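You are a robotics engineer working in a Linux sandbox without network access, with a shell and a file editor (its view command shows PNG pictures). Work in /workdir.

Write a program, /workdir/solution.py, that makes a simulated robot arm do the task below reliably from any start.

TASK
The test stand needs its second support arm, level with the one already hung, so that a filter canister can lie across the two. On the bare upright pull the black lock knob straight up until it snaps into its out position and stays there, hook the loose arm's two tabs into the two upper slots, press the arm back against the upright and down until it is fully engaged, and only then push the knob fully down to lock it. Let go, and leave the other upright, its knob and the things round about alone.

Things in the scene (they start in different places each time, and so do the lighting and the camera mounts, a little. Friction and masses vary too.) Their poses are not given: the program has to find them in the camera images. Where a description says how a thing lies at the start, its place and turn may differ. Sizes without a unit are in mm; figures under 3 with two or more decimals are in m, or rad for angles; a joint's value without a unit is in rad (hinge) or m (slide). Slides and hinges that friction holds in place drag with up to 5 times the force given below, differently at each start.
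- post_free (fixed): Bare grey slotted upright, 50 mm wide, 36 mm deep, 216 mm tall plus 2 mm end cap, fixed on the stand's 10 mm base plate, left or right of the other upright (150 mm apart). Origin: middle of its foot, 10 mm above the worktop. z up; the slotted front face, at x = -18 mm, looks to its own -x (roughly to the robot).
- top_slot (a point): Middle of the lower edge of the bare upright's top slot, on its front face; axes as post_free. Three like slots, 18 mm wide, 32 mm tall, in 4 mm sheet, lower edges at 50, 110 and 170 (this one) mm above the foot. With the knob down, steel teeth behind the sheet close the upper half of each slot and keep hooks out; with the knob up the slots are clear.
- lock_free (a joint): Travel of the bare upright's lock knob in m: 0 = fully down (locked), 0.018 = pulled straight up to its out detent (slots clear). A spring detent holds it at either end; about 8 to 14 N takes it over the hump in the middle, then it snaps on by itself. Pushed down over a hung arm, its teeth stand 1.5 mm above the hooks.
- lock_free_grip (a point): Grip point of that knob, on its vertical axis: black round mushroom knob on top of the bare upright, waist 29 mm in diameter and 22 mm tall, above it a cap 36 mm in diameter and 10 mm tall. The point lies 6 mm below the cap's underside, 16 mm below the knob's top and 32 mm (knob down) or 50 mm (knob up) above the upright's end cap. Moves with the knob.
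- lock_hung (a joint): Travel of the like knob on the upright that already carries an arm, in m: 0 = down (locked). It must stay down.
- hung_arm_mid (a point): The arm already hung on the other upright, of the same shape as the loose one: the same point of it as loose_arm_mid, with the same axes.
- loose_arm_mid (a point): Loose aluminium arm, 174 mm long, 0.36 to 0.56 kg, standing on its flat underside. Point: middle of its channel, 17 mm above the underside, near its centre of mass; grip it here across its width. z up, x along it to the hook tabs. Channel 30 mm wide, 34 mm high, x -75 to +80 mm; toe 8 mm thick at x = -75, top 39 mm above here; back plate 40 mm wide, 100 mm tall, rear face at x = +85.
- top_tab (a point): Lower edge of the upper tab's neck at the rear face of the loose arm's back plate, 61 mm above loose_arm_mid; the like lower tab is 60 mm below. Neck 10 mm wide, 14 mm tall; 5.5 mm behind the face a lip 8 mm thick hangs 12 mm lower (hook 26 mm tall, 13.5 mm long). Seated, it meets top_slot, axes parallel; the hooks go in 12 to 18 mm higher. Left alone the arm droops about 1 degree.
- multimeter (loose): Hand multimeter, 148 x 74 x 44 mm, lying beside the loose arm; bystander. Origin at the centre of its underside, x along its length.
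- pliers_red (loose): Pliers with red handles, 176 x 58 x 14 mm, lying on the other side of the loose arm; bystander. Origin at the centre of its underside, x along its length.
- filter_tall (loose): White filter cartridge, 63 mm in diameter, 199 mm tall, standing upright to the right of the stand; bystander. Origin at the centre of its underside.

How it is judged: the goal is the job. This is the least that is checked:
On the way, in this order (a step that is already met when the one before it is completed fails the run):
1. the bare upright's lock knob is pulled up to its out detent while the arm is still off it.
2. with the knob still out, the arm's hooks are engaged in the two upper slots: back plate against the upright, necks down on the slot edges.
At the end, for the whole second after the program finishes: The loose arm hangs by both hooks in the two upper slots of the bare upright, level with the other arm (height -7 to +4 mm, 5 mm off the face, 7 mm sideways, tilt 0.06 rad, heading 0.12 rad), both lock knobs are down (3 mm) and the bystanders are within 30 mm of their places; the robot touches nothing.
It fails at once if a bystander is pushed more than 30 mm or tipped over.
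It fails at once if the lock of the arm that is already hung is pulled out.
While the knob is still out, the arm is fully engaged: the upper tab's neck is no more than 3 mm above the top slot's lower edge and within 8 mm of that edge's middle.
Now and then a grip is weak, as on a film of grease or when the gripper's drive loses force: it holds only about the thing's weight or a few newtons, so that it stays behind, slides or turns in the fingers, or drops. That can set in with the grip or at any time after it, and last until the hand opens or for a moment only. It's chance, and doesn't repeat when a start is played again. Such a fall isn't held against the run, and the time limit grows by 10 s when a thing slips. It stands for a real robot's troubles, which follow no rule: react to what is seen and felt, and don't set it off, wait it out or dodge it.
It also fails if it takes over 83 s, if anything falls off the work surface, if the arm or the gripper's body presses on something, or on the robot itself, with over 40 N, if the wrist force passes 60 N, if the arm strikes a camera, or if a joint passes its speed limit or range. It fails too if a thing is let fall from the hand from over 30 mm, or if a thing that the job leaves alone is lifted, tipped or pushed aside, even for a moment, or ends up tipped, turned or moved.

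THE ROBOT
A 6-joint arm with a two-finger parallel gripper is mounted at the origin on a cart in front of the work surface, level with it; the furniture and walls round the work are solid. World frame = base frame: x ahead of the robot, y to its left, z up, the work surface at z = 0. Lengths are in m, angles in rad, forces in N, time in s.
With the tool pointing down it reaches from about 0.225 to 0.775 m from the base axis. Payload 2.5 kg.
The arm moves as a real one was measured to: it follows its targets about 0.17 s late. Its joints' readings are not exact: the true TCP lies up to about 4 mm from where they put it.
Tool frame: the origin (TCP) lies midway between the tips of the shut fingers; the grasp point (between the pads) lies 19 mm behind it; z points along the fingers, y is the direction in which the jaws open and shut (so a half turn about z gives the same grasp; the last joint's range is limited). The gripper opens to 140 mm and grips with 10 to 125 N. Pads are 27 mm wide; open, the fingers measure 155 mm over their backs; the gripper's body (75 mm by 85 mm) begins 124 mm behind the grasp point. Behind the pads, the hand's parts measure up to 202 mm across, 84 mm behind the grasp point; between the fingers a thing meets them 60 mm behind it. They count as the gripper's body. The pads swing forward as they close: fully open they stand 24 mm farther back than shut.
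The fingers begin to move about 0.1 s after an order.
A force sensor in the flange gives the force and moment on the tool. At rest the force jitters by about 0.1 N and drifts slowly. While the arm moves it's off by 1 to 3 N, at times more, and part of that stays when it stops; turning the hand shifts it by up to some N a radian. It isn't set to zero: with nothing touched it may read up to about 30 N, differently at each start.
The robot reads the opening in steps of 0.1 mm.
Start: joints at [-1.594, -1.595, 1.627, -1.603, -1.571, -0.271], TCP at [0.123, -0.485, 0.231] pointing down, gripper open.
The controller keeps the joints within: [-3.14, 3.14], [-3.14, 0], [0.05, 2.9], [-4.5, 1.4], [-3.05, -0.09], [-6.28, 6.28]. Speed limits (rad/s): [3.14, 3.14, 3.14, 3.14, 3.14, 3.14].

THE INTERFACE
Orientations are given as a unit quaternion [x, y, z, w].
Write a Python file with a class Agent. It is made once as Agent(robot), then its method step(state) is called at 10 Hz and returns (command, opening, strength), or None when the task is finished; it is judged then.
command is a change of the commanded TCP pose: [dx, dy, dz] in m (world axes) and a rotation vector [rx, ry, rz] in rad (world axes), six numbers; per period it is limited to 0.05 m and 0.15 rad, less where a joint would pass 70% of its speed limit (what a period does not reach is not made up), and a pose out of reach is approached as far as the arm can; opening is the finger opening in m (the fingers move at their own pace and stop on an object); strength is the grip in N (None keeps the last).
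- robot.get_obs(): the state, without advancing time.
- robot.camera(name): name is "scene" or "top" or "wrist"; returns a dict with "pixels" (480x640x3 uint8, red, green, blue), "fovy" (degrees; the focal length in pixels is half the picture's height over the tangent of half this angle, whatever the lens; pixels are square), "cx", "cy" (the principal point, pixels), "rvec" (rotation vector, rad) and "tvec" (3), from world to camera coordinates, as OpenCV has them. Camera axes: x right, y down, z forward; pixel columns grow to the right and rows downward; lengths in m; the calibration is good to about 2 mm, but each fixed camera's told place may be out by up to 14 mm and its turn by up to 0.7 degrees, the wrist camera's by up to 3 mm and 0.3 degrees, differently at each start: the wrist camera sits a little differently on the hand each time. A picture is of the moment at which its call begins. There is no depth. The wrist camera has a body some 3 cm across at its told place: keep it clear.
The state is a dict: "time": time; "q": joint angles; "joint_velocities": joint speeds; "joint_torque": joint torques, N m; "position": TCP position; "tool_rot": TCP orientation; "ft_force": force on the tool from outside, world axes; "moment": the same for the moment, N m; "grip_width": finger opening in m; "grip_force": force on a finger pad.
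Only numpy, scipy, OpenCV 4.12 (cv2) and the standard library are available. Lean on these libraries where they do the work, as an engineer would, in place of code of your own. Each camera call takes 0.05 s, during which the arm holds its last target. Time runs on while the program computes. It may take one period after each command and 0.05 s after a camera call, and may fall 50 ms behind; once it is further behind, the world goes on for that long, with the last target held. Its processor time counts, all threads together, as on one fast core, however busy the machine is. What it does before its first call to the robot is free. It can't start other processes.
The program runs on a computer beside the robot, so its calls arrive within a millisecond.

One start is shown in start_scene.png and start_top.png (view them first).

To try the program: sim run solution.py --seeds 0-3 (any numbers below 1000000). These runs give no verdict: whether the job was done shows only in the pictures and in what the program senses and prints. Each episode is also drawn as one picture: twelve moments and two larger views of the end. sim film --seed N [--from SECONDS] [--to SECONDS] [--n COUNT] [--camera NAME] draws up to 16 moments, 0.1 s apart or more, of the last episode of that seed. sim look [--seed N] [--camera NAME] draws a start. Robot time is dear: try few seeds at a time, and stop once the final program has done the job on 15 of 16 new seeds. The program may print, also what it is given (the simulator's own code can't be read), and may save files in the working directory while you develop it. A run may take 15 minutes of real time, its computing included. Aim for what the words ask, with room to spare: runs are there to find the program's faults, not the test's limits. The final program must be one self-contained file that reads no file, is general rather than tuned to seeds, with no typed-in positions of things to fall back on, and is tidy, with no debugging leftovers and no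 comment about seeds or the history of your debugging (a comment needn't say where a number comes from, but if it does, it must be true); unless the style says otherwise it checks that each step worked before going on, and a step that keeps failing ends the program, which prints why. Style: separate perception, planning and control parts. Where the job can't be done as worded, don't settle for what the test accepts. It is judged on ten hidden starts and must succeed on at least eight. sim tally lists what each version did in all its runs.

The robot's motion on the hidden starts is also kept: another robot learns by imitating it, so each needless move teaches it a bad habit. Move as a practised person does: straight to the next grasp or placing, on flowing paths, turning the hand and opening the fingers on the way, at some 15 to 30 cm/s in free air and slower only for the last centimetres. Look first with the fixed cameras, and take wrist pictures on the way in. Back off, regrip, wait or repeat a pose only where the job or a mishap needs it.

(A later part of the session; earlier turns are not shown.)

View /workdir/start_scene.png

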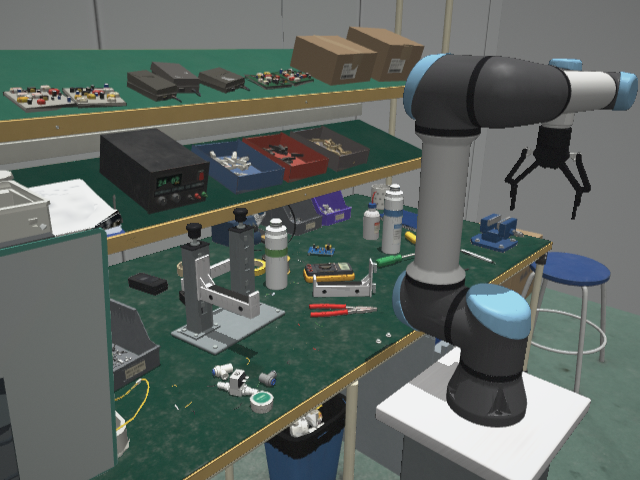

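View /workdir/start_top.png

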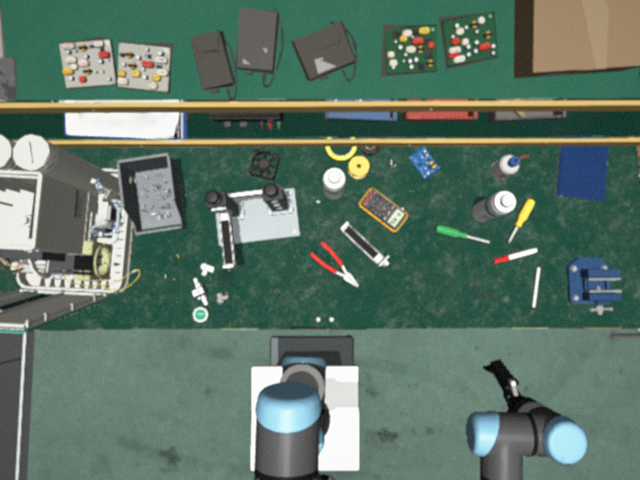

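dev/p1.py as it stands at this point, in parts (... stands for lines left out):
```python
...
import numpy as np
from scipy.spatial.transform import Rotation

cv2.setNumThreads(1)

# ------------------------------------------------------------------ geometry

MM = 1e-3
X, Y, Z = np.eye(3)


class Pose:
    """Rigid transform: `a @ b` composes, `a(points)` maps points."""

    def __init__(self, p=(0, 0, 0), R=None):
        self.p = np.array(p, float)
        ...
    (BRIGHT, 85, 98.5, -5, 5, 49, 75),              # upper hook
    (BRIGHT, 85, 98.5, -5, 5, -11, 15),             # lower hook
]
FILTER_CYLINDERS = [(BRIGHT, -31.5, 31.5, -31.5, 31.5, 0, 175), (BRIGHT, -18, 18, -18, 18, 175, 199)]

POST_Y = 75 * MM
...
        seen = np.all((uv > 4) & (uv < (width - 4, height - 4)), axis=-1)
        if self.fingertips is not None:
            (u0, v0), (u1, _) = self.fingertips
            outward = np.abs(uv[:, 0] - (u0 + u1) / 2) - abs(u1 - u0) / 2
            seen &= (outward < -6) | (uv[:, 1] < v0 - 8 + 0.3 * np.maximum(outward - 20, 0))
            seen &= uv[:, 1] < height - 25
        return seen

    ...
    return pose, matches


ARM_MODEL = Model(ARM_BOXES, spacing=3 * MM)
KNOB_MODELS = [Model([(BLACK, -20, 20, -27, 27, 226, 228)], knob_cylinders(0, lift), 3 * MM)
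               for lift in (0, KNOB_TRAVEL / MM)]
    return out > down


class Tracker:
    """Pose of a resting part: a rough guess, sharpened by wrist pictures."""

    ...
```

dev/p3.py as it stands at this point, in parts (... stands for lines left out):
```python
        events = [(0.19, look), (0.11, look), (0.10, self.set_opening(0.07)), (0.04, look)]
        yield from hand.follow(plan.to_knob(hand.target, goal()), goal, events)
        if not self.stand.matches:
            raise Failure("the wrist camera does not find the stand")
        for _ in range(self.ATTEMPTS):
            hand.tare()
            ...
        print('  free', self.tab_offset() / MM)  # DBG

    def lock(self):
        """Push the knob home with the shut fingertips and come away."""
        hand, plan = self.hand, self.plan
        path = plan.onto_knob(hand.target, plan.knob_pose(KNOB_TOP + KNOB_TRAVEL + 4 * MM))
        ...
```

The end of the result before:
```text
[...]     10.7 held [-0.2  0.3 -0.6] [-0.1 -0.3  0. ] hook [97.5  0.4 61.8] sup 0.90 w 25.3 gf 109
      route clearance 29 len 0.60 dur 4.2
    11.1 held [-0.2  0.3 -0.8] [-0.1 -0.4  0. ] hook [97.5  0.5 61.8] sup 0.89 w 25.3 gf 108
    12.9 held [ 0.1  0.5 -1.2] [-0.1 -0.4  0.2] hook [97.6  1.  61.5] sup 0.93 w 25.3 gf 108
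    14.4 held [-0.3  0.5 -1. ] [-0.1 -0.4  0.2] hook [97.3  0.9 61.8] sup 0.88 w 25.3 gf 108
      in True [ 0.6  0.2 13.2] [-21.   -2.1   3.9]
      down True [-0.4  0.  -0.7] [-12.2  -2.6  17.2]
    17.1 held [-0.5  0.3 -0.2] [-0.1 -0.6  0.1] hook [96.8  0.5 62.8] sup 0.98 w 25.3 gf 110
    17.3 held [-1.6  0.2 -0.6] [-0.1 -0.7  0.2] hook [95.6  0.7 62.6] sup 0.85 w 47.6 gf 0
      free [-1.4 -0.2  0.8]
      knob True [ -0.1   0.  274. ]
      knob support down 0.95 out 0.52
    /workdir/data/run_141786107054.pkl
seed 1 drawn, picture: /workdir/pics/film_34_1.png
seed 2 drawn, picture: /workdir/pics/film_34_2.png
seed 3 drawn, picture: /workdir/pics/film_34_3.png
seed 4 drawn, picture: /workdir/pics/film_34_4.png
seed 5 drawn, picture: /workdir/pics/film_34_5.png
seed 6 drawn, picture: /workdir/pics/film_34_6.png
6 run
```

```bash
cd /workdir/dev; python - <<'E'
s=open('p1.py').read()
a=s.index('class Tracker:')
s=s[:a]+'''def fit_arm(view, guess, slack, reaches=(9, 5, 3)):
    """Fit of the arm's model near a guess: (support, pose)."""
    pose = align(ARM_MODEL, view, guess, guess, slack, reaches=reaches)[0]
    return support(view, ARM_MODEL, pose), pose


def arm_shift(a, b):
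    """Farthest that any corner of the arm moves between two poses."""
    return norm(a(ARM_OUTLINE) - b(ARM_OUTLINE)).max()


def find_slipped_arm(view, hand, held):
    """Pose of the arm in the hand after it slid or turned between the pads, or None."""
    pads = Pose(-12 * MM * Z)
    slips = [pads @ Pose(sink * Z, turn(pitch * Y)) @ pads.inv()
             for sink in (0, 10 * MM) for pitch in np.radians([0, 10, -10, 22, -22, 36, -36])]
    best = 0.0, None
    for slip in slips:
        guess = hand @ slip @ held
        if len(ARM_MODEL.contour(view, guess).uv) > 60:
            best = max(best, fit_arm(view, guess, SLIPPED, (14, 9, 5, 3)), key=lambda fit: fit[0])
        if best[0] > 0.8:
            break
    print('  slipped support %.2f' % best[0])  # DBG
    return hand.inv() @ best[1] if best[0] > 0.6 else None


def seat_offset(post, arm):
    """Where the arm's upper tab is from the top slot's edge, in the upright's axes."""
    return post.inv()(arm(TOP_TAB)) - SEAT - TOP_TAB


def is_seated(post, arm):
    tilt = norm(rotvec(post.R.T @ arm.R)[:2])
    return np.all(np.abs(seat_offset(post, arm)) < np.array([3.5, 5.5, 2.8]) * MM) and tilt < 0.05


def arm_hangs(view, post):
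    score, arm = fit_arm(view, post @ Pose(SEAT - MM * X), GRIPPED)
    print('  hangs? %.2f' % score, seat_offset(post, arm) / MM, np.degrees(rotvec(post.R.T @ arm.R)))  # DBG
    return score > 0.55 and is_seated(post, arm)


class Tracker:
    """Pose of a resting part: a rough guess, sharpened by wrist pictures."""

    def __init__(self, model, guess, slack=STANDING):
        self.model, self.guess, self.slack = model, guess, slack
        self.pose = guess
        self.matches = []

    def update(self, view):
        pose = self.pose
        if not self.matches:
            pose = scan(view, view.gradient(2.5), self.model, pose, 39 * MM, 3 * MM, (-0.035, 0, 0.035))[1]
        pose, matches = align(self.model, view, pose, self.guess, self.slack, self.matches[-2:])
        print('  see', pose.p * 1000, np.degrees(rotvec(turn(-pose.yaw*Z)@pose.R))[:2], '%.2f' % np.degrees(pose.yaw), 'sup %.2f' % support(view, self.model, pose))  # DBG
        if support(view, self.model, pose) > 0.5:
            self.pose = pose
            self.matches.append(matches)


class Worktop:
    """Search of the whole worktop in a picture taken from above."""

    PIXEL = 3 * MM
    REACH = (0.24, 0.78), (-0.60, 0.42)     # x and y range that is searched
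    YAWS = np.radians(np.arange(0, 180, 6))
    TURNS = np.radians([-4, -2, 0, 2, 4])

    def __init__(self):
        self.filter = Model([], FILTER_CYLINDERS)
        self.arm = Model(ARM_BOXES)
        self.stands = {side: Model(*stand_solids(side), spacing=8 * MM) for side in (1, -1)}
        ticks = [np.arange(*limits, self.PIXEL) for limits in self.REACH]
        self.grid = np.stack(np.meshgrid(*ticks, [0.0], indexing="ij"), axis=-1)[:, :, 0]
        self.kernels = {standing: [self._kernel(yaw, standing) for yaw in self.YAWS] for standing in (True, False)}

    def _kernel(self, yaw, standing):
        """Zero-sum kernel for a bright bar on a dark ground; a standing arm shows a dark strip inside it."""
        ticks = np.arange(-91, 92) * self.PIXEL / 3 / MM
        u, v = np.meshgrid(ticks, ticks, indexing="ij")
        along, across = np.abs(u * np.cos(yaw) + v * np.sin(yaw)), np.abs(v * np.cos(yaw) - u * np.sin(yaw))
        body = (along < 76) & (across < 16)
        if standing:
            strip = (along < 60) & (across < 10.5)
            zones = (1, body & ~strip), (-0.6, strip), (-0.4, (along < 76) & (across < 23) & ~body)
        else:
            zones = (1, body), (-1, (along < 66) & (across > 19) & (across < 32))
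        kernel = sum(weight * zone / zone.sum() for weight, zone in zones)
        return cv2.resize(kernel.astype(np.float32), (61, 61), interpolation=cv2.INTER_AREA)

    def _bars(self, view, standing, count):
        """Likely places of an arm's channel: (point on the worktop, yaw modulo a half turn)."""
        uv = view.project(self.grid + 2 * ARM_REST * Z)
        flat = np.sqrt(sample(view.pixels.min(axis=2), uv))
        responses = np.array([cv2.filter2D(flat, -1, kernel) for kernel in self.kernels[standing]])
        best = np.where(view.shows(uv), responses.max(axis=0), -1).astype(np.float32)
        for _ in range(count):
            i, j = np.unravel_index(best.argmax(), best.shape)
            yield self.grid[i, j], self.YAWS[responses[:, i, j].argmax()]
            cv2.circle(best, (int(j), int(i)), 20, -1.0, -1)

    def survey(self, view):
        """Rough poses of the stand, the loose arm and the filter, and the side of the bare upright."""
        gradient = view.gradient(1.0)
        stands, arms = [], []
        for point, yaw in self._bars(view, True, 4):
            sight = point + 2 * ARM_REST * Z - view.eye
            hung_top = view.eye + sight * (SEAT[2] + ARM_REST - view.eye[2]) / sight[2]
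            R = turn(wrap(2 * yaw) / 2 * Z)
            for side, model in self.stands.items():
                guess = Pose(hung_top - R @ (SEAT + ARM_REST * Z - side * POST_Y * Y), R)
                stands.append((*scan(view, gradient, model, guess, 9 * MM, 3 * MM, self.TURNS), side))
            for heading in (yaw, yaw + np.pi):
                guess = Pose(point + ARM_REST * Z, turn(heading * Z))
                arms.append(scan(view, gradient, self.arm, guess, 12 * MM, 2 * MM, self.TURNS))
        stand_score, stand, side = max(stands, key=lambda found: found[0])
        loose = [found for found in arms if norm(found[1].p - stand(SEAT - side * POST_Y * Y)) > 0.14]
        arm_score, arm = max(loose, key=lambda found: found[0], default=(0.0, None))
        if min(stand_score, arm_score) < 0.3:
            raise Failure("the top camera does not show the stand and the loose arm")
        canister = scan(view, view.gradient(1.5), self.filter, stand @ Pose(-0.28 * Y), 0.13, 5 * MM)[1]
        return stand, side, arm, canister

    def find_fallen_arm(self, view, hung):
        """Pose of the loose arm, standing or on either side, in a wrist picture; None if it is not seen."""
        gradient = view.gradient(2.0)
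        found = []
        for standing, rolls in ((True, [0.0]), (False, [np.pi / 2, -np.pi / 2])):
            for point, yaw in self._bars(view, standing, 3):
                for heading, roll in product((yaw, yaw + np.pi), rolls):
                    guess = Pose(point + ARM_REST * Z, turn(heading * Z) @ turn(roll * X))
                    found.append(scan(view, gradient, self.arm, guess, 30 * MM, 3 * MM, self.TURNS[::2]))
        fits = [fit_arm(view, pose, FALLEN, (12, 8, 5, 3)) for _, pose in sorted(found, key=lambda f: -f[0])[:5]]
        print('  fallen', ['%.2f' % f[0] for f in fits])  # DBG
        score, pose = max((fit for fit in fits if norm(fit[1].p - hung) > 0.04),
                          key=lambda fit: fit[0], default=(0.0, None))
        return pose if score > 0.6 else None

    def free_room(self, view, arm):
        """Distance from each grid point to anything but bare mat, the loose arm apart."""
        red, green, _ = cv2.split(cv2.medianBlur(sample(view.smooth, view.project(self.grid)), 5))
        bare = (green > 1.15 * red) & (red < 2 * np.median(red) + 20) & (green < 2 * np.median(green))
        own = np.zeros(view.pixels.shape[:2], np.uint8)
        cv2.fillConvexPoly(own, cv2.convexHull(view.project(arm(ARM_MODEL.points)).astype(np.int32)), 1)
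        bare |= sample(cv2.dilate(own, np.ones((7, 7))), view.project(self.grid)) > 0
        return cv2.distanceTransform(np.pad(bare, 1).astype(np.uint8), cv2.DIST_L2, 5)[1:-1, 1:-1] * self.PIXEL

    def free_places(self, room, yaw):
        """Points on the worktop where an arm with this heading can stand with room for the fingers."""
        least = np.full_like(room, np.inf)
        for along, needed in ((-65, 32), (-35, 36), (0, 50), (40, 36), (85, 36)):
            di, dj = along * MM / self.PIXEL * np.array([np.cos(yaw), np.sin(yaw)])
            shifted = cv2.warpAffine(room, np.array([[1, 0, -dj], [0, 1, -di]]), room.shape[::-1])
            least = np.minimum(least, shifted - needed * MM)
        return self.grid[::3, ::3][least[::3, ::3] > 0]
'''
s=s.replace('''ARM_MODEL = Model''','''# How far a fit may stray from its guess: m along and rad about the part's axes.
STANDING = np.array([0.03, 0.03, 0.004, 0.005, 0.005, 0.1])
FALLEN = np.array([0.03, 0.015, 0.015, 0.1, 0.1, 0.1])
GRIPPED = np.array([0.002, 0.003, 0.001, 0.005, 0.005, 0.03])
SLIPPED = np.array([0.02, 0.001, 0.02, 0.003, 0.3, 0.005])

ARM_MODEL = Model''')
s=s.replace("outward = np.abs(uv[:, 0]","outward = np.abs(uv[..., 0]").replace("(uv[:, 1] < v0","(uv[..., 1] < v0").replace("seen &= uv[:, 1]","seen &= uv[..., 1]")
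s=s.replace('''FILTER_CYLINDERS =''','''ARM_OUTLINE = MM * np.array([(x, y, -17) for x in (-75, -35, 5, 45, 85) for y in (-18, 18)]
                            + [(-75, 0, 39), (85, 20, 83), (85, -20, 83), (98, 0, 62), (98, 0, -11)])
FILTER_CYLINDERS =''')
s=s.replace('''namedtuple

import cv2''','''namedtuple
from itertools import product

import cv2''')
s=s.replace('''cv2.setNumThreads(1)
''','''cv2.setNumThreads(1)


class Failure(Exception):
    """The job cannot be finished."""


class Mishap(Exception):
    """A step went wrong and may be tried again."""

''')
open('p1.py','w').write(s)

s=open('p2.py').read()
a=s.index('    def at(self, time):');b=s.index('def heading_change')
s=s[:a]+'''    def frames(self, times):
        """Positions and orientations at several times."""
        u = np.clip((times - self.turn_times[0]) / max(np.ptp(self.turn_times), 1e-6), 0, 1)
        edge = np.minimum(u, 1 - u)
        eased = np.where(edge < 0.2, edge ** 2 / 0.32, (edge - 0.1) / 0.8)
        share = np.where(u < 0.5, eased, 1 - eased)[:, None]
        return (np.transpose([np.interp(times, self.times, axis) for axis in self.points.T]),
                turn(share * self.spin * Z) @ turn(share * self.tilt) @ self.start.R)

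    def at(self, time):
        points, orientations = self.frames(np.array([time]))
        return Pose(points[0], orientations[0])


'''+s[b:]
s=s.replace("needed = 1.25 * np.hypot(self.spin, norm(self.tilt)) / TURN_RATE","needed = 1.25 * np.hypot(self.spin / SPIN_RATE, norm(self.tilt) / TILT_RATE)")
s=s.replace("TURN_RATE = 1.3                             # rad/s","SPIN_RATE, TILT_RATE = 1.35, 0.6            # rad/s")
s=s.replace("limits[turning] = np.minimum(limits[turning], 0.92 * limits[turning].max())","limits[turning] = np.minimum(limits[turning], 0.93 * limits[turning].max())")
a=s.index('class Planner:');b=s.index('# ------------------------------------------------------------------- control')
s=s[:a]+'''class Planner:
    """Routes between the hand's stations, clear of the stand and the filter."""

    MARGIN = 22 * MM
    LIFT = 0.09     # straight up by this much clears the things lying on the worktop

    def __init__(self, stand, side, canister):
        self.stand, self.side, self.canister = stand, side, canister

    @property
    def post(self):
        return self.stand.pose @ Pose(self.side * POST_Y * Y)

    def knob_pose(self, tip_height):
        return self.post @ Pose(tip_height * Z, DOWN)

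    def entry_pose(self, held, offset=(0, 0, 0)):
        """Hand pose that puts the hooks level with the slots and just in front of them."""
        return self.post @ Pose(SEAT + HOOK_RISE * Z - (HOOK_LENGTH + 4 * MM) * X + offset) @ held.inv()

    def clearance(self, points):
        beside = np.maximum(norm(points[:, :2] - self.canister[:2]) - 34 * MM, 0)
        above = np.maximum(points[:, 2] - 199 * MM, 0)
        return min(np.hypot(beside, above).min(), self.stand.model.distance(self.stand.pose.inv()(points)))

    def comfortable(self, pose):
        """Whether the hand and wrist have room, and are well within reach, in this pose."""
        wrist = pose(-WRIST_LENGTH * Z)
        return (0.3 < norm(wrist[:2]) < 0.68 and wrist[0] < 0.64 and self.clearance(wrist[None]) > 0.09
                and self.clearance(pose(HAND_POINTS)) > 10 * MM)

    def shortest_clear(self, start, routes, body, skip, **turning):
        """Shortest route that keeps the tool-frame points `body` clear, leaving out `skip` at its two ends."""
        best = -1.0, None
        for legs in sorted(routes, key=lambda legs: norm(np.diff([start.p] + [l.to for l in legs], axis=0)).sum()):
            path = Path(start, legs, **turning)
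            marks = np.linspace(min(skip[0], path.length / 2), max(path.length - skip[1], path.length / 2), 30)
            points, orientations = path.frames(np.interp(marks, path.along, path.times))
            clearance = self.clearance((body @ orientations.transpose(0, 2, 1) + points[:, None]).reshape(-1, 3))
            if clearance > best[0] + MM:
                best = clearance, path
            if clearance >= self.MARGIN:
                break
        print('  route clearance %.0f len %.2f (direct %.2f) dur %.1f' % (best[0] / MM, best[1].length, norm(best[1].end.p - start.p), best[1].duration))  # DBG
        return best[1]

    def to_knob(self, start, goal):
        """In from the front and above, so that the wrist camera sees the whole stand."""
        ahead = self.post.R @ X
        legs = [Leg(goal.p - 0.13 * ahead + 0.06 * Z, CRUISE, 0.15),
                Leg(goal.p - 0.035 * ahead + 0.035 * Z, 0.18, 0.03), Leg(goal.p, NEAR)]
        return Path(start, legs, goal.R, hold=(0.0, 0.15))

    def off_knob(self):
        """Ways for the open fingers to leave the pulled knob."""
        return [[Leg(self.post((-back, 0, height)), CRUISE, 0.06)]
                for back, height in ((0.05, 0.30), (0.09, 0.29), (0.13, 0.28))]

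    def to_grasp(self, start, exits, goal, wrist_angle):
        """Out by one of the `exits`, over whatever is in the way and in along the fingers."""
        back = -goal.R @ Z
        spin = spin_within_range(start, goal, wrist_angle)
        last = [Leg(goal.p + 0.025 * back, 0.2), Leg(goal.p, 0.08)]
        routes = [out + [Leg(goal.p + height * back, CRUISE, 0.7 * height)] + last
                  for out in exits for height in (0.13, 0.17, 0.21, 0.25, 0.29)]
        if norm(goal.inv()(start.p)[:2]) < 0.02 and abs(spin) < 0.3:
            routes.append(last if norm(goal.p - start.p) > 0.035 else last[1:])
        return self.shortest_clear(start, routes, HAND_POINTS, (0.07, 0.0), R=goal.R, spin=spin, hold=(0.04, 0.08))

    def carry(self, start, goal, held, wrist_angle):
        """Lift the arm, take it across as low as is safe and bring it square up to the slots."""
        front = goal.p - self.post.R @ X * 0.035
        last = [Leg(front, CRUISE, 0.05), Leg(goal.p, 0.07)]
        routes = []
        for lift in (self.LIFT, 0.15, 0.23):
            first = Leg(start.p + lift * Z, CRUISE, lift - 0.04)
            routes.append([first] + last)
            for back, aside, rise in product((0.0, 0.04), (0.09, 0.2), (0.0, 0.05, 0.09)):
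                routes.append([first, Leg(front + self.post.R @ (-back, -aside, rise), CRUISE, 0.07)] + last)
        return self.shortest_clear(start, routes, np.r_[HAND_POINTS, held(ARM_OUTLINE)], (0.03, 0.045), R=goal.R,
                                   spin=spin_within_range(start, goal, wrist_angle), hold=(0.06, 0.06),
                                   end_speed=2 * CREEP)

    def back_out(self, start, held, offset=(0, 0, 0)):
        """Up to the entry level and straight out of the slots."""
        goal = self.entry_pose(held, offset)
        return Path(start, [Leg(np.r_[start.p[:2], goal.p[2]], 0.04), Leg(goal.p, 0.05)], goal.R)

    def set_down(self, start, held, places, wrist_angle):
        """Bring the arm, upright, to just above the nearest suitable place.

        `places(yaw)` lists free places; the arm keeps its heading if the hand can stand that.
        """
        arm = start @ held
        body = np.r_[HAND_POINTS, held(ARM_OUTLINE)]
        for change in np.radians([0, 30, -30, 60, -60, 90, -90, 135, -135, 180]):
            R = turn((arm.yaw + change) * Z)
            free = places(arm.yaw + change)
            for place in free[np.argsort(norm(free - arm.p))][:200:4]:
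                goal = Pose(place + (ARM_REST + 10 * MM) * Z, R) @ held.inv()
                if not self.comfortable(goal) or self.clearance(goal(body)) < self.MARGIN:
                    continue
                across = norm((goal.p - start.p)[:2])
                if across < 0.015 and norm(rotvec(goal.R @ start.R.T)) < 0.5:
                    return Path(start, [Leg(goal.p)], goal.R, end_speed=2 * CREEP)
                low = max(start.p[2], goal.p[2] + self.LIFT)
                routes = [[Leg(np.r_[goal.p[:2], level], CRUISE, 0.05), Leg(goal.p, 0.2)]
                          for level in (goal.p[2] + self.LIFT, low, low + 0.07)]
                if start.p[2] < low - 0.01:
                    routes = [[Leg(np.r_[start.p[:2], legs[0].to[2]], CRUISE, 0.03)] + legs for legs in routes]
                return self.shortest_clear(start, routes, body, (0.03, 0.0), R=goal.R, hold=(0.04, 0.03),
                                           spin=spin_within_range(start, goal, wrist_angle), end_speed=2 * CREEP)
        raise Failure("there is no free place to set the arm down")

    def plate_grasp(self, arm):
        """Grasp, in its own frame, of an arm lying on its side: on the back plate and upper hook, leaning
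        so that the hand stays above the worktop when the arm is rolled upright."""
        up = np.sign(arm.R[2, 1]) * Y
        for lean in np.radians([40, 30, 20]):
            z, x = -np.cos(lean) * up - np.sin(lean) * Z, np.cos(lean) * Z - np.sin(lean) * up
            grasp = Pose(np.array([89, 0, 58]) * MM - 4 * MM * up, np.c_[x, np.cross(z, x), z])
            if self.comfortable(arm @ grasp):
                return grasp
        raise Failure("the arm has fallen on its side where the hand has no room to right it")

    def to_lookout(self, start, spot, wrist_angle):
        """Up to where the wrist camera overlooks the worktop round `spot`."""
        goal = Pose(np.r_[spot[:2], 0.31], turn(heading_change(DOWN, start.R) * Z) @ DOWN)
        goal = goal.shifted(-goal.R @ X * 0.07)
        goal.p[:2] *= np.clip(norm(goal.p[:2]), 0.36, 0.62) / norm(goal.p[:2])
        routes = [[Leg(start.p - start.R @ Z * rise, CRUISE, 0.05), Leg(goal.p)] for rise in (0.03, 0.07, 0.15)]
        return self.shortest_clear(start, routes, HAND_POINTS, (0.03, 0.0), R=goal.R, hold=(0.04, 0.0),
                                   spin=spin_within_range(start, goal, wrist_angle))

    def onto_knob(self, start):
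        """Up, over the knob and down to just above its top."""
        goal = self.knob_pose(KNOB_TOP + KNOB_TRAVEL + 5 * MM)
        level = goal.p[2] + 0.025
        legs = [Leg(np.r_[goal.p[:2], level], 0.2, 0.025), Leg(goal.p, NEAR)]
        if start.p[2] < level - 0.02:
            legs.insert(0, Leg(np.r_[start.p[:2], level], CRUISE, 0.07))
        return Path(start, legs, goal.R, hold=(0.05, 0.02), end_speed=2 * CREEP)


'''+s[b:]
s=s.replace("WRIST_RANGE = 6.0                           # of the last joint, with a margin","WRIST_RANGE = 6.0                           # of the last joint, with a margin\nWRIST_LENGTH = 0.34                         # from the fingertips back to the wrist joints")
a=s.index('    def follow(');b=s.index('    def grip(')
s=s[:a]+'''    def stop(self):
        """Halt and take the pose reached as the new target."""
        yield self.command(self.pose)
        yield from self.wait(3)
        self.target = self.pose

    def follow(self, path, goal=None, events=(), watch=None, limit=30.0):
        """Follow a path, bending it smoothly towards `goal()` as that estimate improves.

        Each event (distance, action) fires once that little of the path is left; `watch` is called
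        every period. A force beyond `limit` stops the hand.
        """
        events = sorted(events, key=lambda event: -event[0])
        wanted, eased, applied = np.zeros((3, 6))
        time = 0.0
        self.tare()
        while time < path.duration or norm(wanted - applied) > 0.3 * MM or events:
            if norm(self.force) > limit:
                yield from self.stop()
                raise Mishap("the hand ran into something")
            if watch:
                watch()
            if events and path.left(time) <= events[0][0] + 1e-9:
                events.pop(0)[1]()
            if goal:
                end = goal()
                wanted = np.r_[end.p - path.end.p, rotvec(end.R @ path.end.R.T)]
            eased = eased + 0.55 * (wanted - eased)
            applied = applied + 0.7 * (eased - applied)
            time += PERIOD
            pose = path.at(time)
            yield self.command(Pose(pose.p + applied[:3], turn(applied[3:]) @ pose.R))

    def move(self, offset, speed=NEAR, limit=30.0):
        yield from self.follow(Path(self.target, [Leg(self.target.p + offset, speed)]), limit=limit)

'''+s[b:]
s=s.replace('''        self.opening, self.strength = 0.0, strength
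''','''        self.opening, self.strength = 0.0, strength
        self.tare()
''')
s=s.replace("self.recent = deque(maxlen=3)","self.recent = deque([self.zero], maxlen=3)")
s=s.replace('''    def feel(self, direction, expected, beyond, limit, drift=None):
        """Advance, slowing towards the `expected` distance, until the opposing force reaches `limit`.

        Gives up `beyond` that distance. `drift()` is added to every step. Returns whether it touched.
''','''    def feel(self, direction, expected, beyond, limit, early_limit=None, drift=None):
        """Advance, slowing towards the `expected` distance, until the opposing force reaches `limit`.

        Gives up `beyond` that distance. `early_limit` holds instead until the last few millimetres;
        `drift()` is added to every step. Returns whether it touched.
''').replace("            touched = -self.force @ direction >= limit\n","            early = early_limit and expected - (self.pose.p - start) @ direction > 6 * MM\n            touched = -self.force @ direction >= (early_limit if early else limit)\n")
open('p2.py','w').write(s)
E
cat > p3.py <<'E'


# ----------------------------------------------------------------------- job

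class Job:
    """The steps of the task, each checked before the next begins."""

    ATTEMPTS = 4
    OPEN = 62 * MM
    KNOB_STRENGTH, ARM_STRENGTH = 40.0, 110.0
    ENTRY_OFFSETS = MM * np.array([(0, 0, 0), (0, 0, 2.5), (0, 0, -2.5), (0, 3.5, 0), (0, -3.5, 0)])

    def __init__(self, robot):
        self.worktop = Worktop()
        self.robot = robot
        self.hand = Hand(robot)
        self.stand = self.arm = self.plan = None
        self.places = None          # yaw -> free places on the worktop
        self.exits = None           # ways out of where the hand is, for the next fetch
        self.held = None            # the arm's pose in the hand while it is gripped
        self.last_seen = None       # its latest known pose
        self.slips = 0              # within the present grip

    def run(self):
        top = View(self.robot.camera("top"))
        rough_stand, side, rough_arm, canister = self.worktop.survey(top)
        self.stand = Tracker(Model(*stand_solids(side)), rough_stand)
        self.plan = Planner(self.stand, side, canister.p)
        yield from self.reach_knob()
        yield from self.persist(self.pull_knob, self.lower_to_knob)

        top_error = (self.stand.pose.p - rough_stand.p) * (1, 1, 0)
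        room = self.worktop.free_room(top, rough_arm)
        self.places = lambda yaw: self.worktop.free_places(room, yaw) + top_error
        self.plan.canister = canister.p + top_error
        self.arm = Tracker(ARM_MODEL, rough_arm.shifted(top_error))
        self.exits = self.plan.off_knob()
        yield from self.persist(self.hang_arm, self.recover_arm)
        yield from self.persist(self.push_knob)

    def persist(self, step, recover=None):
        """Run a step until it works, with `recover` before each new attempt."""
        for attempt in range(self.ATTEMPTS):
            try:
                if attempt and recover:
                    yield from recover()
                yield from step()
                return
            except Mishap as mishap:
                reason = str(mishap)
                print(f"{self.hand.state['time']:.1f} s: {reason}")
        raise Failure(f"after {self.ATTEMPTS} attempts, {reason}")

    def sighting(self, tracker):
        return lambda: tracker.update(self.hand.look()[0])

    def opening(self, width):
        return lambda: setattr(self.hand, "opening", width)

    # The lock

    def knob_grasp(self):
        return self.plan.knob_pose(KNOB_GRIP - PAD_DEPTH)

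    def reach_knob(self):
        def check_seen():
            if not self.stand.matches:
                raise Failure("the wrist camera does not find the stand")

        look = self.sighting(self.stand)
        events = [(0.19, look), (0.11, look), (0.10, self.opening(0.07)), (0.045, look), (0.04, check_seen)]
        yield from self.hand.follow(self.plan.to_knob(self.hand.target, self.knob_grasp()), self.knob_grasp, events)

    def lower_to_knob(self):
        yield from self.hand.release(self.OPEN)
        yield from self.hand.move(self.knob_grasp().p - self.hand.target.p)

    def pull_knob(self):
        hand = self.hand
        self.tag = 'knob'  # DBG
        yield from hand.grip(self.KNOB_STRENGTH, give=True)
        yield from hand.move(KNOB_TRAVEL * Z, 0.04, limit=45.0)
        yield from hand.wait(1)
        yield from hand.release(self.OPEN)
        self.tag = ''  # DBG
        if not knob_is_out(hand.look()[0], self.plan.post):
            raise Mishap("the knob did not come out")

    def push_knob(self):
        """Push the knob home with the shut fingertips and come away."""
        hand, plan = self.hand, self.plan
        path = plan.onto_knob(hand.target)
        yield from hand.follow(path, events=[(0.13, self.opening(0.0))])
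        hand.tare()
        self.tag = 'push'  # DBG
        yield from hand.feel(-Z, hand.pose.p[2] - plan.knob_pose(KNOB_TOP).p[2], 6 * MM, 8.0, early_limit=35.0)
        print('  knob', plan.post.inv()(hand.pose.p) / MM, hand.force)  # DBG
        self.tag = ''  # DBG
        yield from hand.follow(Path(hand.target, [Leg(plan.post((-0.03, 0, 0.325)), 0.2)]),
                               events=[(0.05, self.opening(self.OPEN))])
        yield from hand.wait(1)
        view = hand.look()[0]
        if knob_is_out(view, plan.post):
            raise Mishap("the knob did not go down")
        if not arm_hangs(view, plan.post):
            raise Failure("the knob is down, but the arm is not seen in its seat")

    # The arm

    def hang_arm(self):
        if is_seated(self.plan.post, self.arm.pose):
            return
        yield from self.fetch(ARM_GRASP)
        self.centre_in_grip()
        if norm(self.tab_offset()) > 25 * MM:
            yield from self.carry()
        yield from self.hook_in()
        self.last_seen, self.held = self.hand.pose @ self.held, None
        yield from self.hand.release(self.OPEN)
        if not arm_hangs(self.hand.look()[0], self.plan.post):
            raise Mishap("the arm does not hang in its seat")

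    def fetch(self, grasp):
        """Go to the loose arm and close the fingers on it."""
        hand = self.hand

        def goal():
            return self.arm.pose @ grasp

        def check_seen():
            if not self.arm.matches:
                raise Mishap("the arm is not where it was expected")

        self.last_seen = self.arm.pose
        look = self.sighting(self.arm)
        path = self.plan.to_grasp(hand.target, self.exits, goal(), hand.wrist_angle)
        yield from hand.follow(path, goal, [(0.16, look), (0.09, look), (0.04, look), (0.035, check_seen)])
        self.tag = 'grip'  # DBG
        yield from hand.grip(self.ARM_STRENGTH)
        self.tag = ''  # DBG
        self.held, self.slips = hand.pose.inv() @ self.arm.pose, 0
        self.check_held()

    def centre_in_grip(self):
        """Measure where the closing fingers have shifted the arm to."""
        view, hand_pose = self.hand.look()
        score, arm = fit_arm(view, hand_pose @ self.held, GRIPPED)
        print('  gripped %.2f' % score, (ARM_GRASP @ hand_pose.inv() @ arm).p / MM, 'w %.1f' % (self.hand.width / MM))  # DBG
        if score < 0.55:
            raise Mishap("the arm does not sit properly in the fingers")
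        self.held = hand_pose.inv() @ arm

    def check_held(self):
        if self.hand.width < 8 * MM:
            self.held = None
            raise Mishap("the arm has left the fingers")
        self.last_seen = self.hand.pose @ self.held

    def check_slip(self):
        """Look at the arm in the hand. One small slip is allowed for; more calls for a new grip."""
        self.check_held()
        view, hand_pose = self.hand.look()
        score, arm = fit_arm(view, hand_pose @ self.held, GRIPPED)
        print('  %.1f held %.2f shift %.1f w %.1f gf %.0f' % (self.hand.state['time'], score, arm_shift(arm, hand_pose @ self.held) / MM, self.hand.width / MM, self.hand.state['grip_force']))  # DBG
        if score > 0.65 and arm_shift(arm, hand_pose @ self.held) < 2 * MM:
            return
        held = find_slipped_arm(view, hand_pose, self.held)
        if held is None:
            raise Mishap("the arm has slipped far in the fingers")
        shift, self.held = arm_shift(held, self.held), held
        print('  slip %.1f' % (shift / MM), (ARM_GRASP @ held).p / MM, np.degrees(rotvec((ARM_GRASP @ held).R)))  # DBG
        self.slips += shift > 2 * MM
        if (self.slips > 1 or shift > 12 * MM) and not is_seated(self.plan.post, hand_pose @ held):
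            raise Mishap("the arm is slipping in the fingers")

    def carry(self):
        hand, plan = self.hand, self.plan
        width = hand.width

        def goal():
            return plan.entry_pose(self.held)

        def watch():
            nonlocal width
            self.check_held()
            if abs(hand.width - width) > 0.8 * MM or hand.state["grip_force"] < self.ARM_STRENGTH / 2:
                width = hand.width
                self.check_slip()

        path = plan.carry(hand.target, goal(), self.held, hand.wrist_angle)
        marks = np.linspace(path.length - 0.03, 0.04, 2 + int(path.length / 0.2))
        yield from hand.follow(path, goal, [(left, self.check_slip) for left in marks], watch)

    def tab_offset(self):
        return seat_offset(self.plan.post, self.hand.pose @ self.held)

    def hook_in(self):
        """Press the arm back against the upright, then down onto the slots' edges."""
        hand, plan = self.hand, self.plan
        ahead = plan.post.R @ X

        def keep_pressing():
            return ahead * np.clip(4.0 + hand.force @ ahead, -4, 4) * 0.05 * MM

        for attempt, offset in enumerate(self.ENTRY_OFFSETS):
            if attempt:
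                yield from hand.follow(plan.back_out(hand.target, self.held, offset), watch=self.check_held)
            hand.tare()
            self.tag = 'in'  # DBG
            touched = yield from hand.feel(ahead, -self.tab_offset()[0], 3 * MM, 6.0)
            print('  in', touched, self.tab_offset() / MM, hand.force @ self.plan.post.R)  # DBG
            if not touched or self.tab_offset()[0] < -3 * MM:
                self.check_slip()
            if self.tab_offset()[0] < -3 * MM:
                print("The hooks did not go in; trying again.")
                continue
            self.tag = 'down'  # DBG
            yield from hand.feel(-Z, self.tab_offset()[2], 3 * MM, 8.0, drift=keep_pressing)
            print('  down', self.tab_offset() / MM, hand.force @ self.plan.post.R)  # DBG
            self.tag = ''  # DBG
            self.check_slip()
            if is_seated(plan.post, hand.pose @ self.held):
                return
            print("The hooks did not go fully down; trying again.")
        raise Mishap("the hooks do not engage")

    # Mishaps with the arm

    def recover_arm(self):
        """Get the arm standing on the worktop, or hanging, with its pose known and the hand free."""
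        if self.held is not None and self.hand.width > 8 * MM:
            yield from self.set_down()
        self.held = None
        yield from self.find_arm()
        if abs(self.arm.pose.R[2, 1]) > 0.7:
            yield from self.fetch(self.plan.plate_grasp(self.arm.pose))
            yield from self.set_down()
            self.held = None
            yield from self.hand.release(self.OPEN)
            self.arm = Tracker(ARM_MODEL, Pose(np.r_[self.last_seen.p[:2], ARM_REST], turn(self.last_seen.yaw * Z)))
            self.exits = [[Leg(self.hand.target((0, 0, -0.08)), CRUISE, 0.04)]]

    def set_down(self):
        hand, plan = self.hand, self.plan
        offset = self.tab_offset()
        if offset[0] > -HOOK_LENGTH - 15 * MM and norm(offset) < 0.05:
            yield from hand.follow(plan.back_out(hand.target, self.held, -15 * MM * X), watch=self.check_held)
        path = plan.set_down(hand.target, self.held, self.places, hand.wrist_angle)
        yield from hand.follow(path, watch=self.check_held, limit=20.0)
        hand.tare()
        yield from hand.feel(-Z, (hand.pose @ self.held).p[2] - ARM_REST, 6 * MM, 6.0)
        self.last_seen = hand.pose @ self.held

    def find_arm(self):
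        """Look for the arm between the fingers first, then from higher up."""
        hand, plan = self.hand, self.plan
        hand.opening = self.OPEN
        yield from hand.wait(3)
        self.exits = [[]]
        view = hand.look()[0]
        if arm_hangs(view, plan.post):
            self.arm = Tracker(ARM_MODEL, plan.post @ Pose(SEAT))
            return
        below = Pose(np.r_[self.last_seen.p[:2], ARM_REST], turn(self.last_seen.yaw * Z))
        for guess in (below, self.last_seen):
            self.arm = Tracker(ARM_MODEL, guess)
            self.arm.update(view)
            if self.arm.matches and support(view, ARM_MODEL, self.arm.pose) > 0.75:
                return
        hung = self.stand.pose(SEAT - plan.side * POST_Y * Y)
        hand.opening = 0.14
        for spot in (self.last_seen.p, self.last_seen.p + 0.12 * (self.last_seen.R @ X)):
            yield from hand.follow(plan.to_lookout(hand.target, spot, hand.wrist_angle))
            pose = self.worktop.find_fallen_arm(hand.look()[0], hung)
            if pose is not None:
                print('  found', pose.p / MM, pose.R[2], np.degrees(pose.yaw))  # DBG
                self.arm = Tracker(ARM_MODEL, pose, FALLEN)
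                hand.opening = self.OPEN
                return
        raise Failure("the dropped arm is nowhere to be seen")


class Agent:
    def __init__(self, robot):
        self.job = Job(robot)
        self.commands = self.job.run()

    def step(self, state):
        self.job.hand.sense(state)
        try:
            return next(self.commands, None)
        except (Failure, Mishap) as error:
            print(f"Stopped: {error}")
            return None
E
sed -i 's/^ARM_GRASP = .*/PAD_DEPTH = 19 * MM         # from the fingertips back to the grasp point\n&/' p2.py
sh mk.sh 0
cat > t_plan.py <<'E'
from u import load,np,cv2
from full import *
import time
W=Worktop();T=[]
for s in range(24):
    v=View(load(s)['top']);st,side,arm,f=W.survey(v)
    pl=Planner(Tracker(Model(*stand_solids(side)),st),side,f.p);print(s,side)
    t=time.process_time();a=pl.to_grasp(pl.knob_pose(.259),pl.off_knob(),arm@ARM_GRASP,3.2);t1=time.process_time()
    held=ARM_GRASP.inv();b=pl.carry(arm@ARM_GRASP,pl.entry_pose(held),held,3.2+.0);t2=time.process_time();room=W.free_room(v,arm);print('   cpu %.3f %.3f %.3f'%(t1-t,t2-t1,time.process_time()-t2))
    im=cv2.resize(v.pixels[120:330,160:480,::-1].astype('uint8'),None,fx=1.5,fy=1.5)
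    def dot(P,c):
        for q in v.project(P): cv2.circle(im,tuple(int(round(a)) for a in (q-[160,120]+.5)*1.5-.5),1,c,-1)
    dot(W.free_places(room,arm.yaw),(255,128,0))
    for p,c in((a,(0,255,255)),(b,(0,0,255))):
        P=p.frames(np.arange(0,p.duration,.1))[0];dot(P,c)
        for q in P: cv2.circle(im,(int(240-q[1]*500),int(310-q[2]*300)),1,(255,255,255) if p is a else (255,0,255),-1)
    T.append(im)
cv2.imwrite('../a.png',np.vstack([np.hstack(T[4*k:4*k+4]) for k in range(6)]))
E
OMP_NUM_THREADS=1 python t_plan.py | paste - - - -
```

View /workdir/a.png

```text
0 -1	  route clearance 33 len 0.58 (direct 0.45) dur 3.0	  route clearance 28 len 0.47 (direct 0.38) dur 2.5	   cpu 0.004 0.003 0.007
1 -1	  route clearance 29 len 0.52 (direct 0.42) dur 2.7	  route clearance 42 len 0.39 (direct 0.31) dur 2.2	   cpu 0.001 0.002 0.007
2 1	  route clearance 27 len 0.72 (direct 0.57) dur 3.5	  route clearance 29 len 0.76 (direct 0.53) dur 3.4	   cpu 0.003 0.044 0.006
3 -1	  route clearance 25 len 0.47 (direct 0.38) dur 3.7	  route clearance 40 len 0.34 (direct 0.27) dur 3.7	   cpu 0.002 0.003 0.007
4 1	  route clearance 31 len 0.75 (direct 0.53) dur 3.7	  route clearance 21 len 0.70 (direct 0.48) dur 3.2	   cpu 0.009 0.048 0.006
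5 1	  route clearance 25 len 0.59 (direct 0.49) dur 3.0	  route clearance 28 len 0.57 (direct 0.41) dur 2.7	   cpu 0.001 0.027 0.007
6 1	  route clearance 31 len 0.61 (direct 0.48) dur 4.0	  route clearance 26 len 0.57 (direct 0.41) dur 4.2	   cpu 0.003 0.040 0.006
7 -1	  route clearance 25 len 0.46 (direct 0.38) dur 2.5	  route clearance 38 len 0.35 (direct 0.27) dur 2.0	   cpu 0.001 0.002 0.007
8 1	  route clearance 24 len 0.76 (direct 0.65) dur 3.6	  route clearance 27 len 0.75 (direct 0.60) dur 3.5	   cpu 0.001 0.019 0.006
9 1	  route clearance 36 len 0.70 (direct 0.56) dur 3.4	  route clearance 23 len 0.74 (direct 0.51) dur 3.3	   cpu 0.002 0.043 0.007
10 1	  route clearance 24 len 0.67 (direct 0.55) dur 3.2	  route clearance 23 len 0.64 (direct 0.49) dur 3.1	   cpu 0.001 0.017 0.006
11 1	  route clearance 29 len 0.81 (direct 0.64) dur 3.8	  route clearance 26 len 0.76 (direct 0.60) dur 4.6	   cpu 0.004 0.038 0.007
12 1	  route clearance 27 len 0.58 (direct 0.48) dur 2.9	  route clearance 31 len 0.54 (direct 0.38) dur 2.6	   cpu 0.002 0.029 0.006
13 -1	  route clearance 25 len 0.47 (direct 0.38) dur 2.5	  route clearance 37 len 0.36 (direct 0.29) dur 2.1	   cpu 0.002 0.002 0.007
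14 1	  route clearance 22 len 0.65 (direct 0.54) dur 3.2	  route clearance 35 len 0.67 (direct 0.49) dur 3.1	   cpu 0.001 0.027 0.006
15 1	  route clearance 32 len 0.73 (direct 0.60) dur 3.9	  route clearance 32 len 0.70 (direct 0.54) dur 4.1	   cpu 0.003 0.039 0.007
16 -1	  route clearance 29 len 0.47 (direct 0.38) dur 2.5	  route clearance 38 len 0.36 (direct 0.28) dur 2.3	   cpu 0.001 0.002 0.007
17 1	  route clearance 40 len 0.76 (direct 0.61) dur 3.6	  route clearance 25 len 0.70 (direct 0.57) dur 3.3	   cpu 0.002 0.013 0.007
18 1	  route clearance 38 len 0.71 (direct 0.57) dur 3.5	  route clearance 22 len 0.68 (direct 0.53) dur 3.2	   cpu 0.002 0.017 0.006
19 1	  route clearance 25 len 0.73 (direct 0.56) dur 3.5	  route clearance 29 len 0.70 (direct 0.52) dur 4.8	   cpu 0.004 0.045 0.007
20 1	  route clearance 28 len 0.61 (direct 0.51) dur 3.0	  route clearance 33 len 0.59 (direct 0.43) dur 2.8	   cpu 0.001 0.028 0.006
21 1	  route clearance 27 len 0.74 (direct 0.60) dur 3.6	  route clearance 23 len 0.70 (direct 0.55) dur 3.3	   cpu 0.002 0.017 0.007
22 1	  route clearance 25 len 0.70 (direct 0.59) dur 3.4	  route clearance 23 len 0.67 (direct 0.53) dur 3.2	   cpu 0.002 0.018 0.006
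23 -1	  route clearance 29 len 0.59 (direct 0.44) dur 3.0	  route clearance 39 len 0.49 (direct 0.38) dur 2.6	   cpu 0.005 0.004 0.007
```

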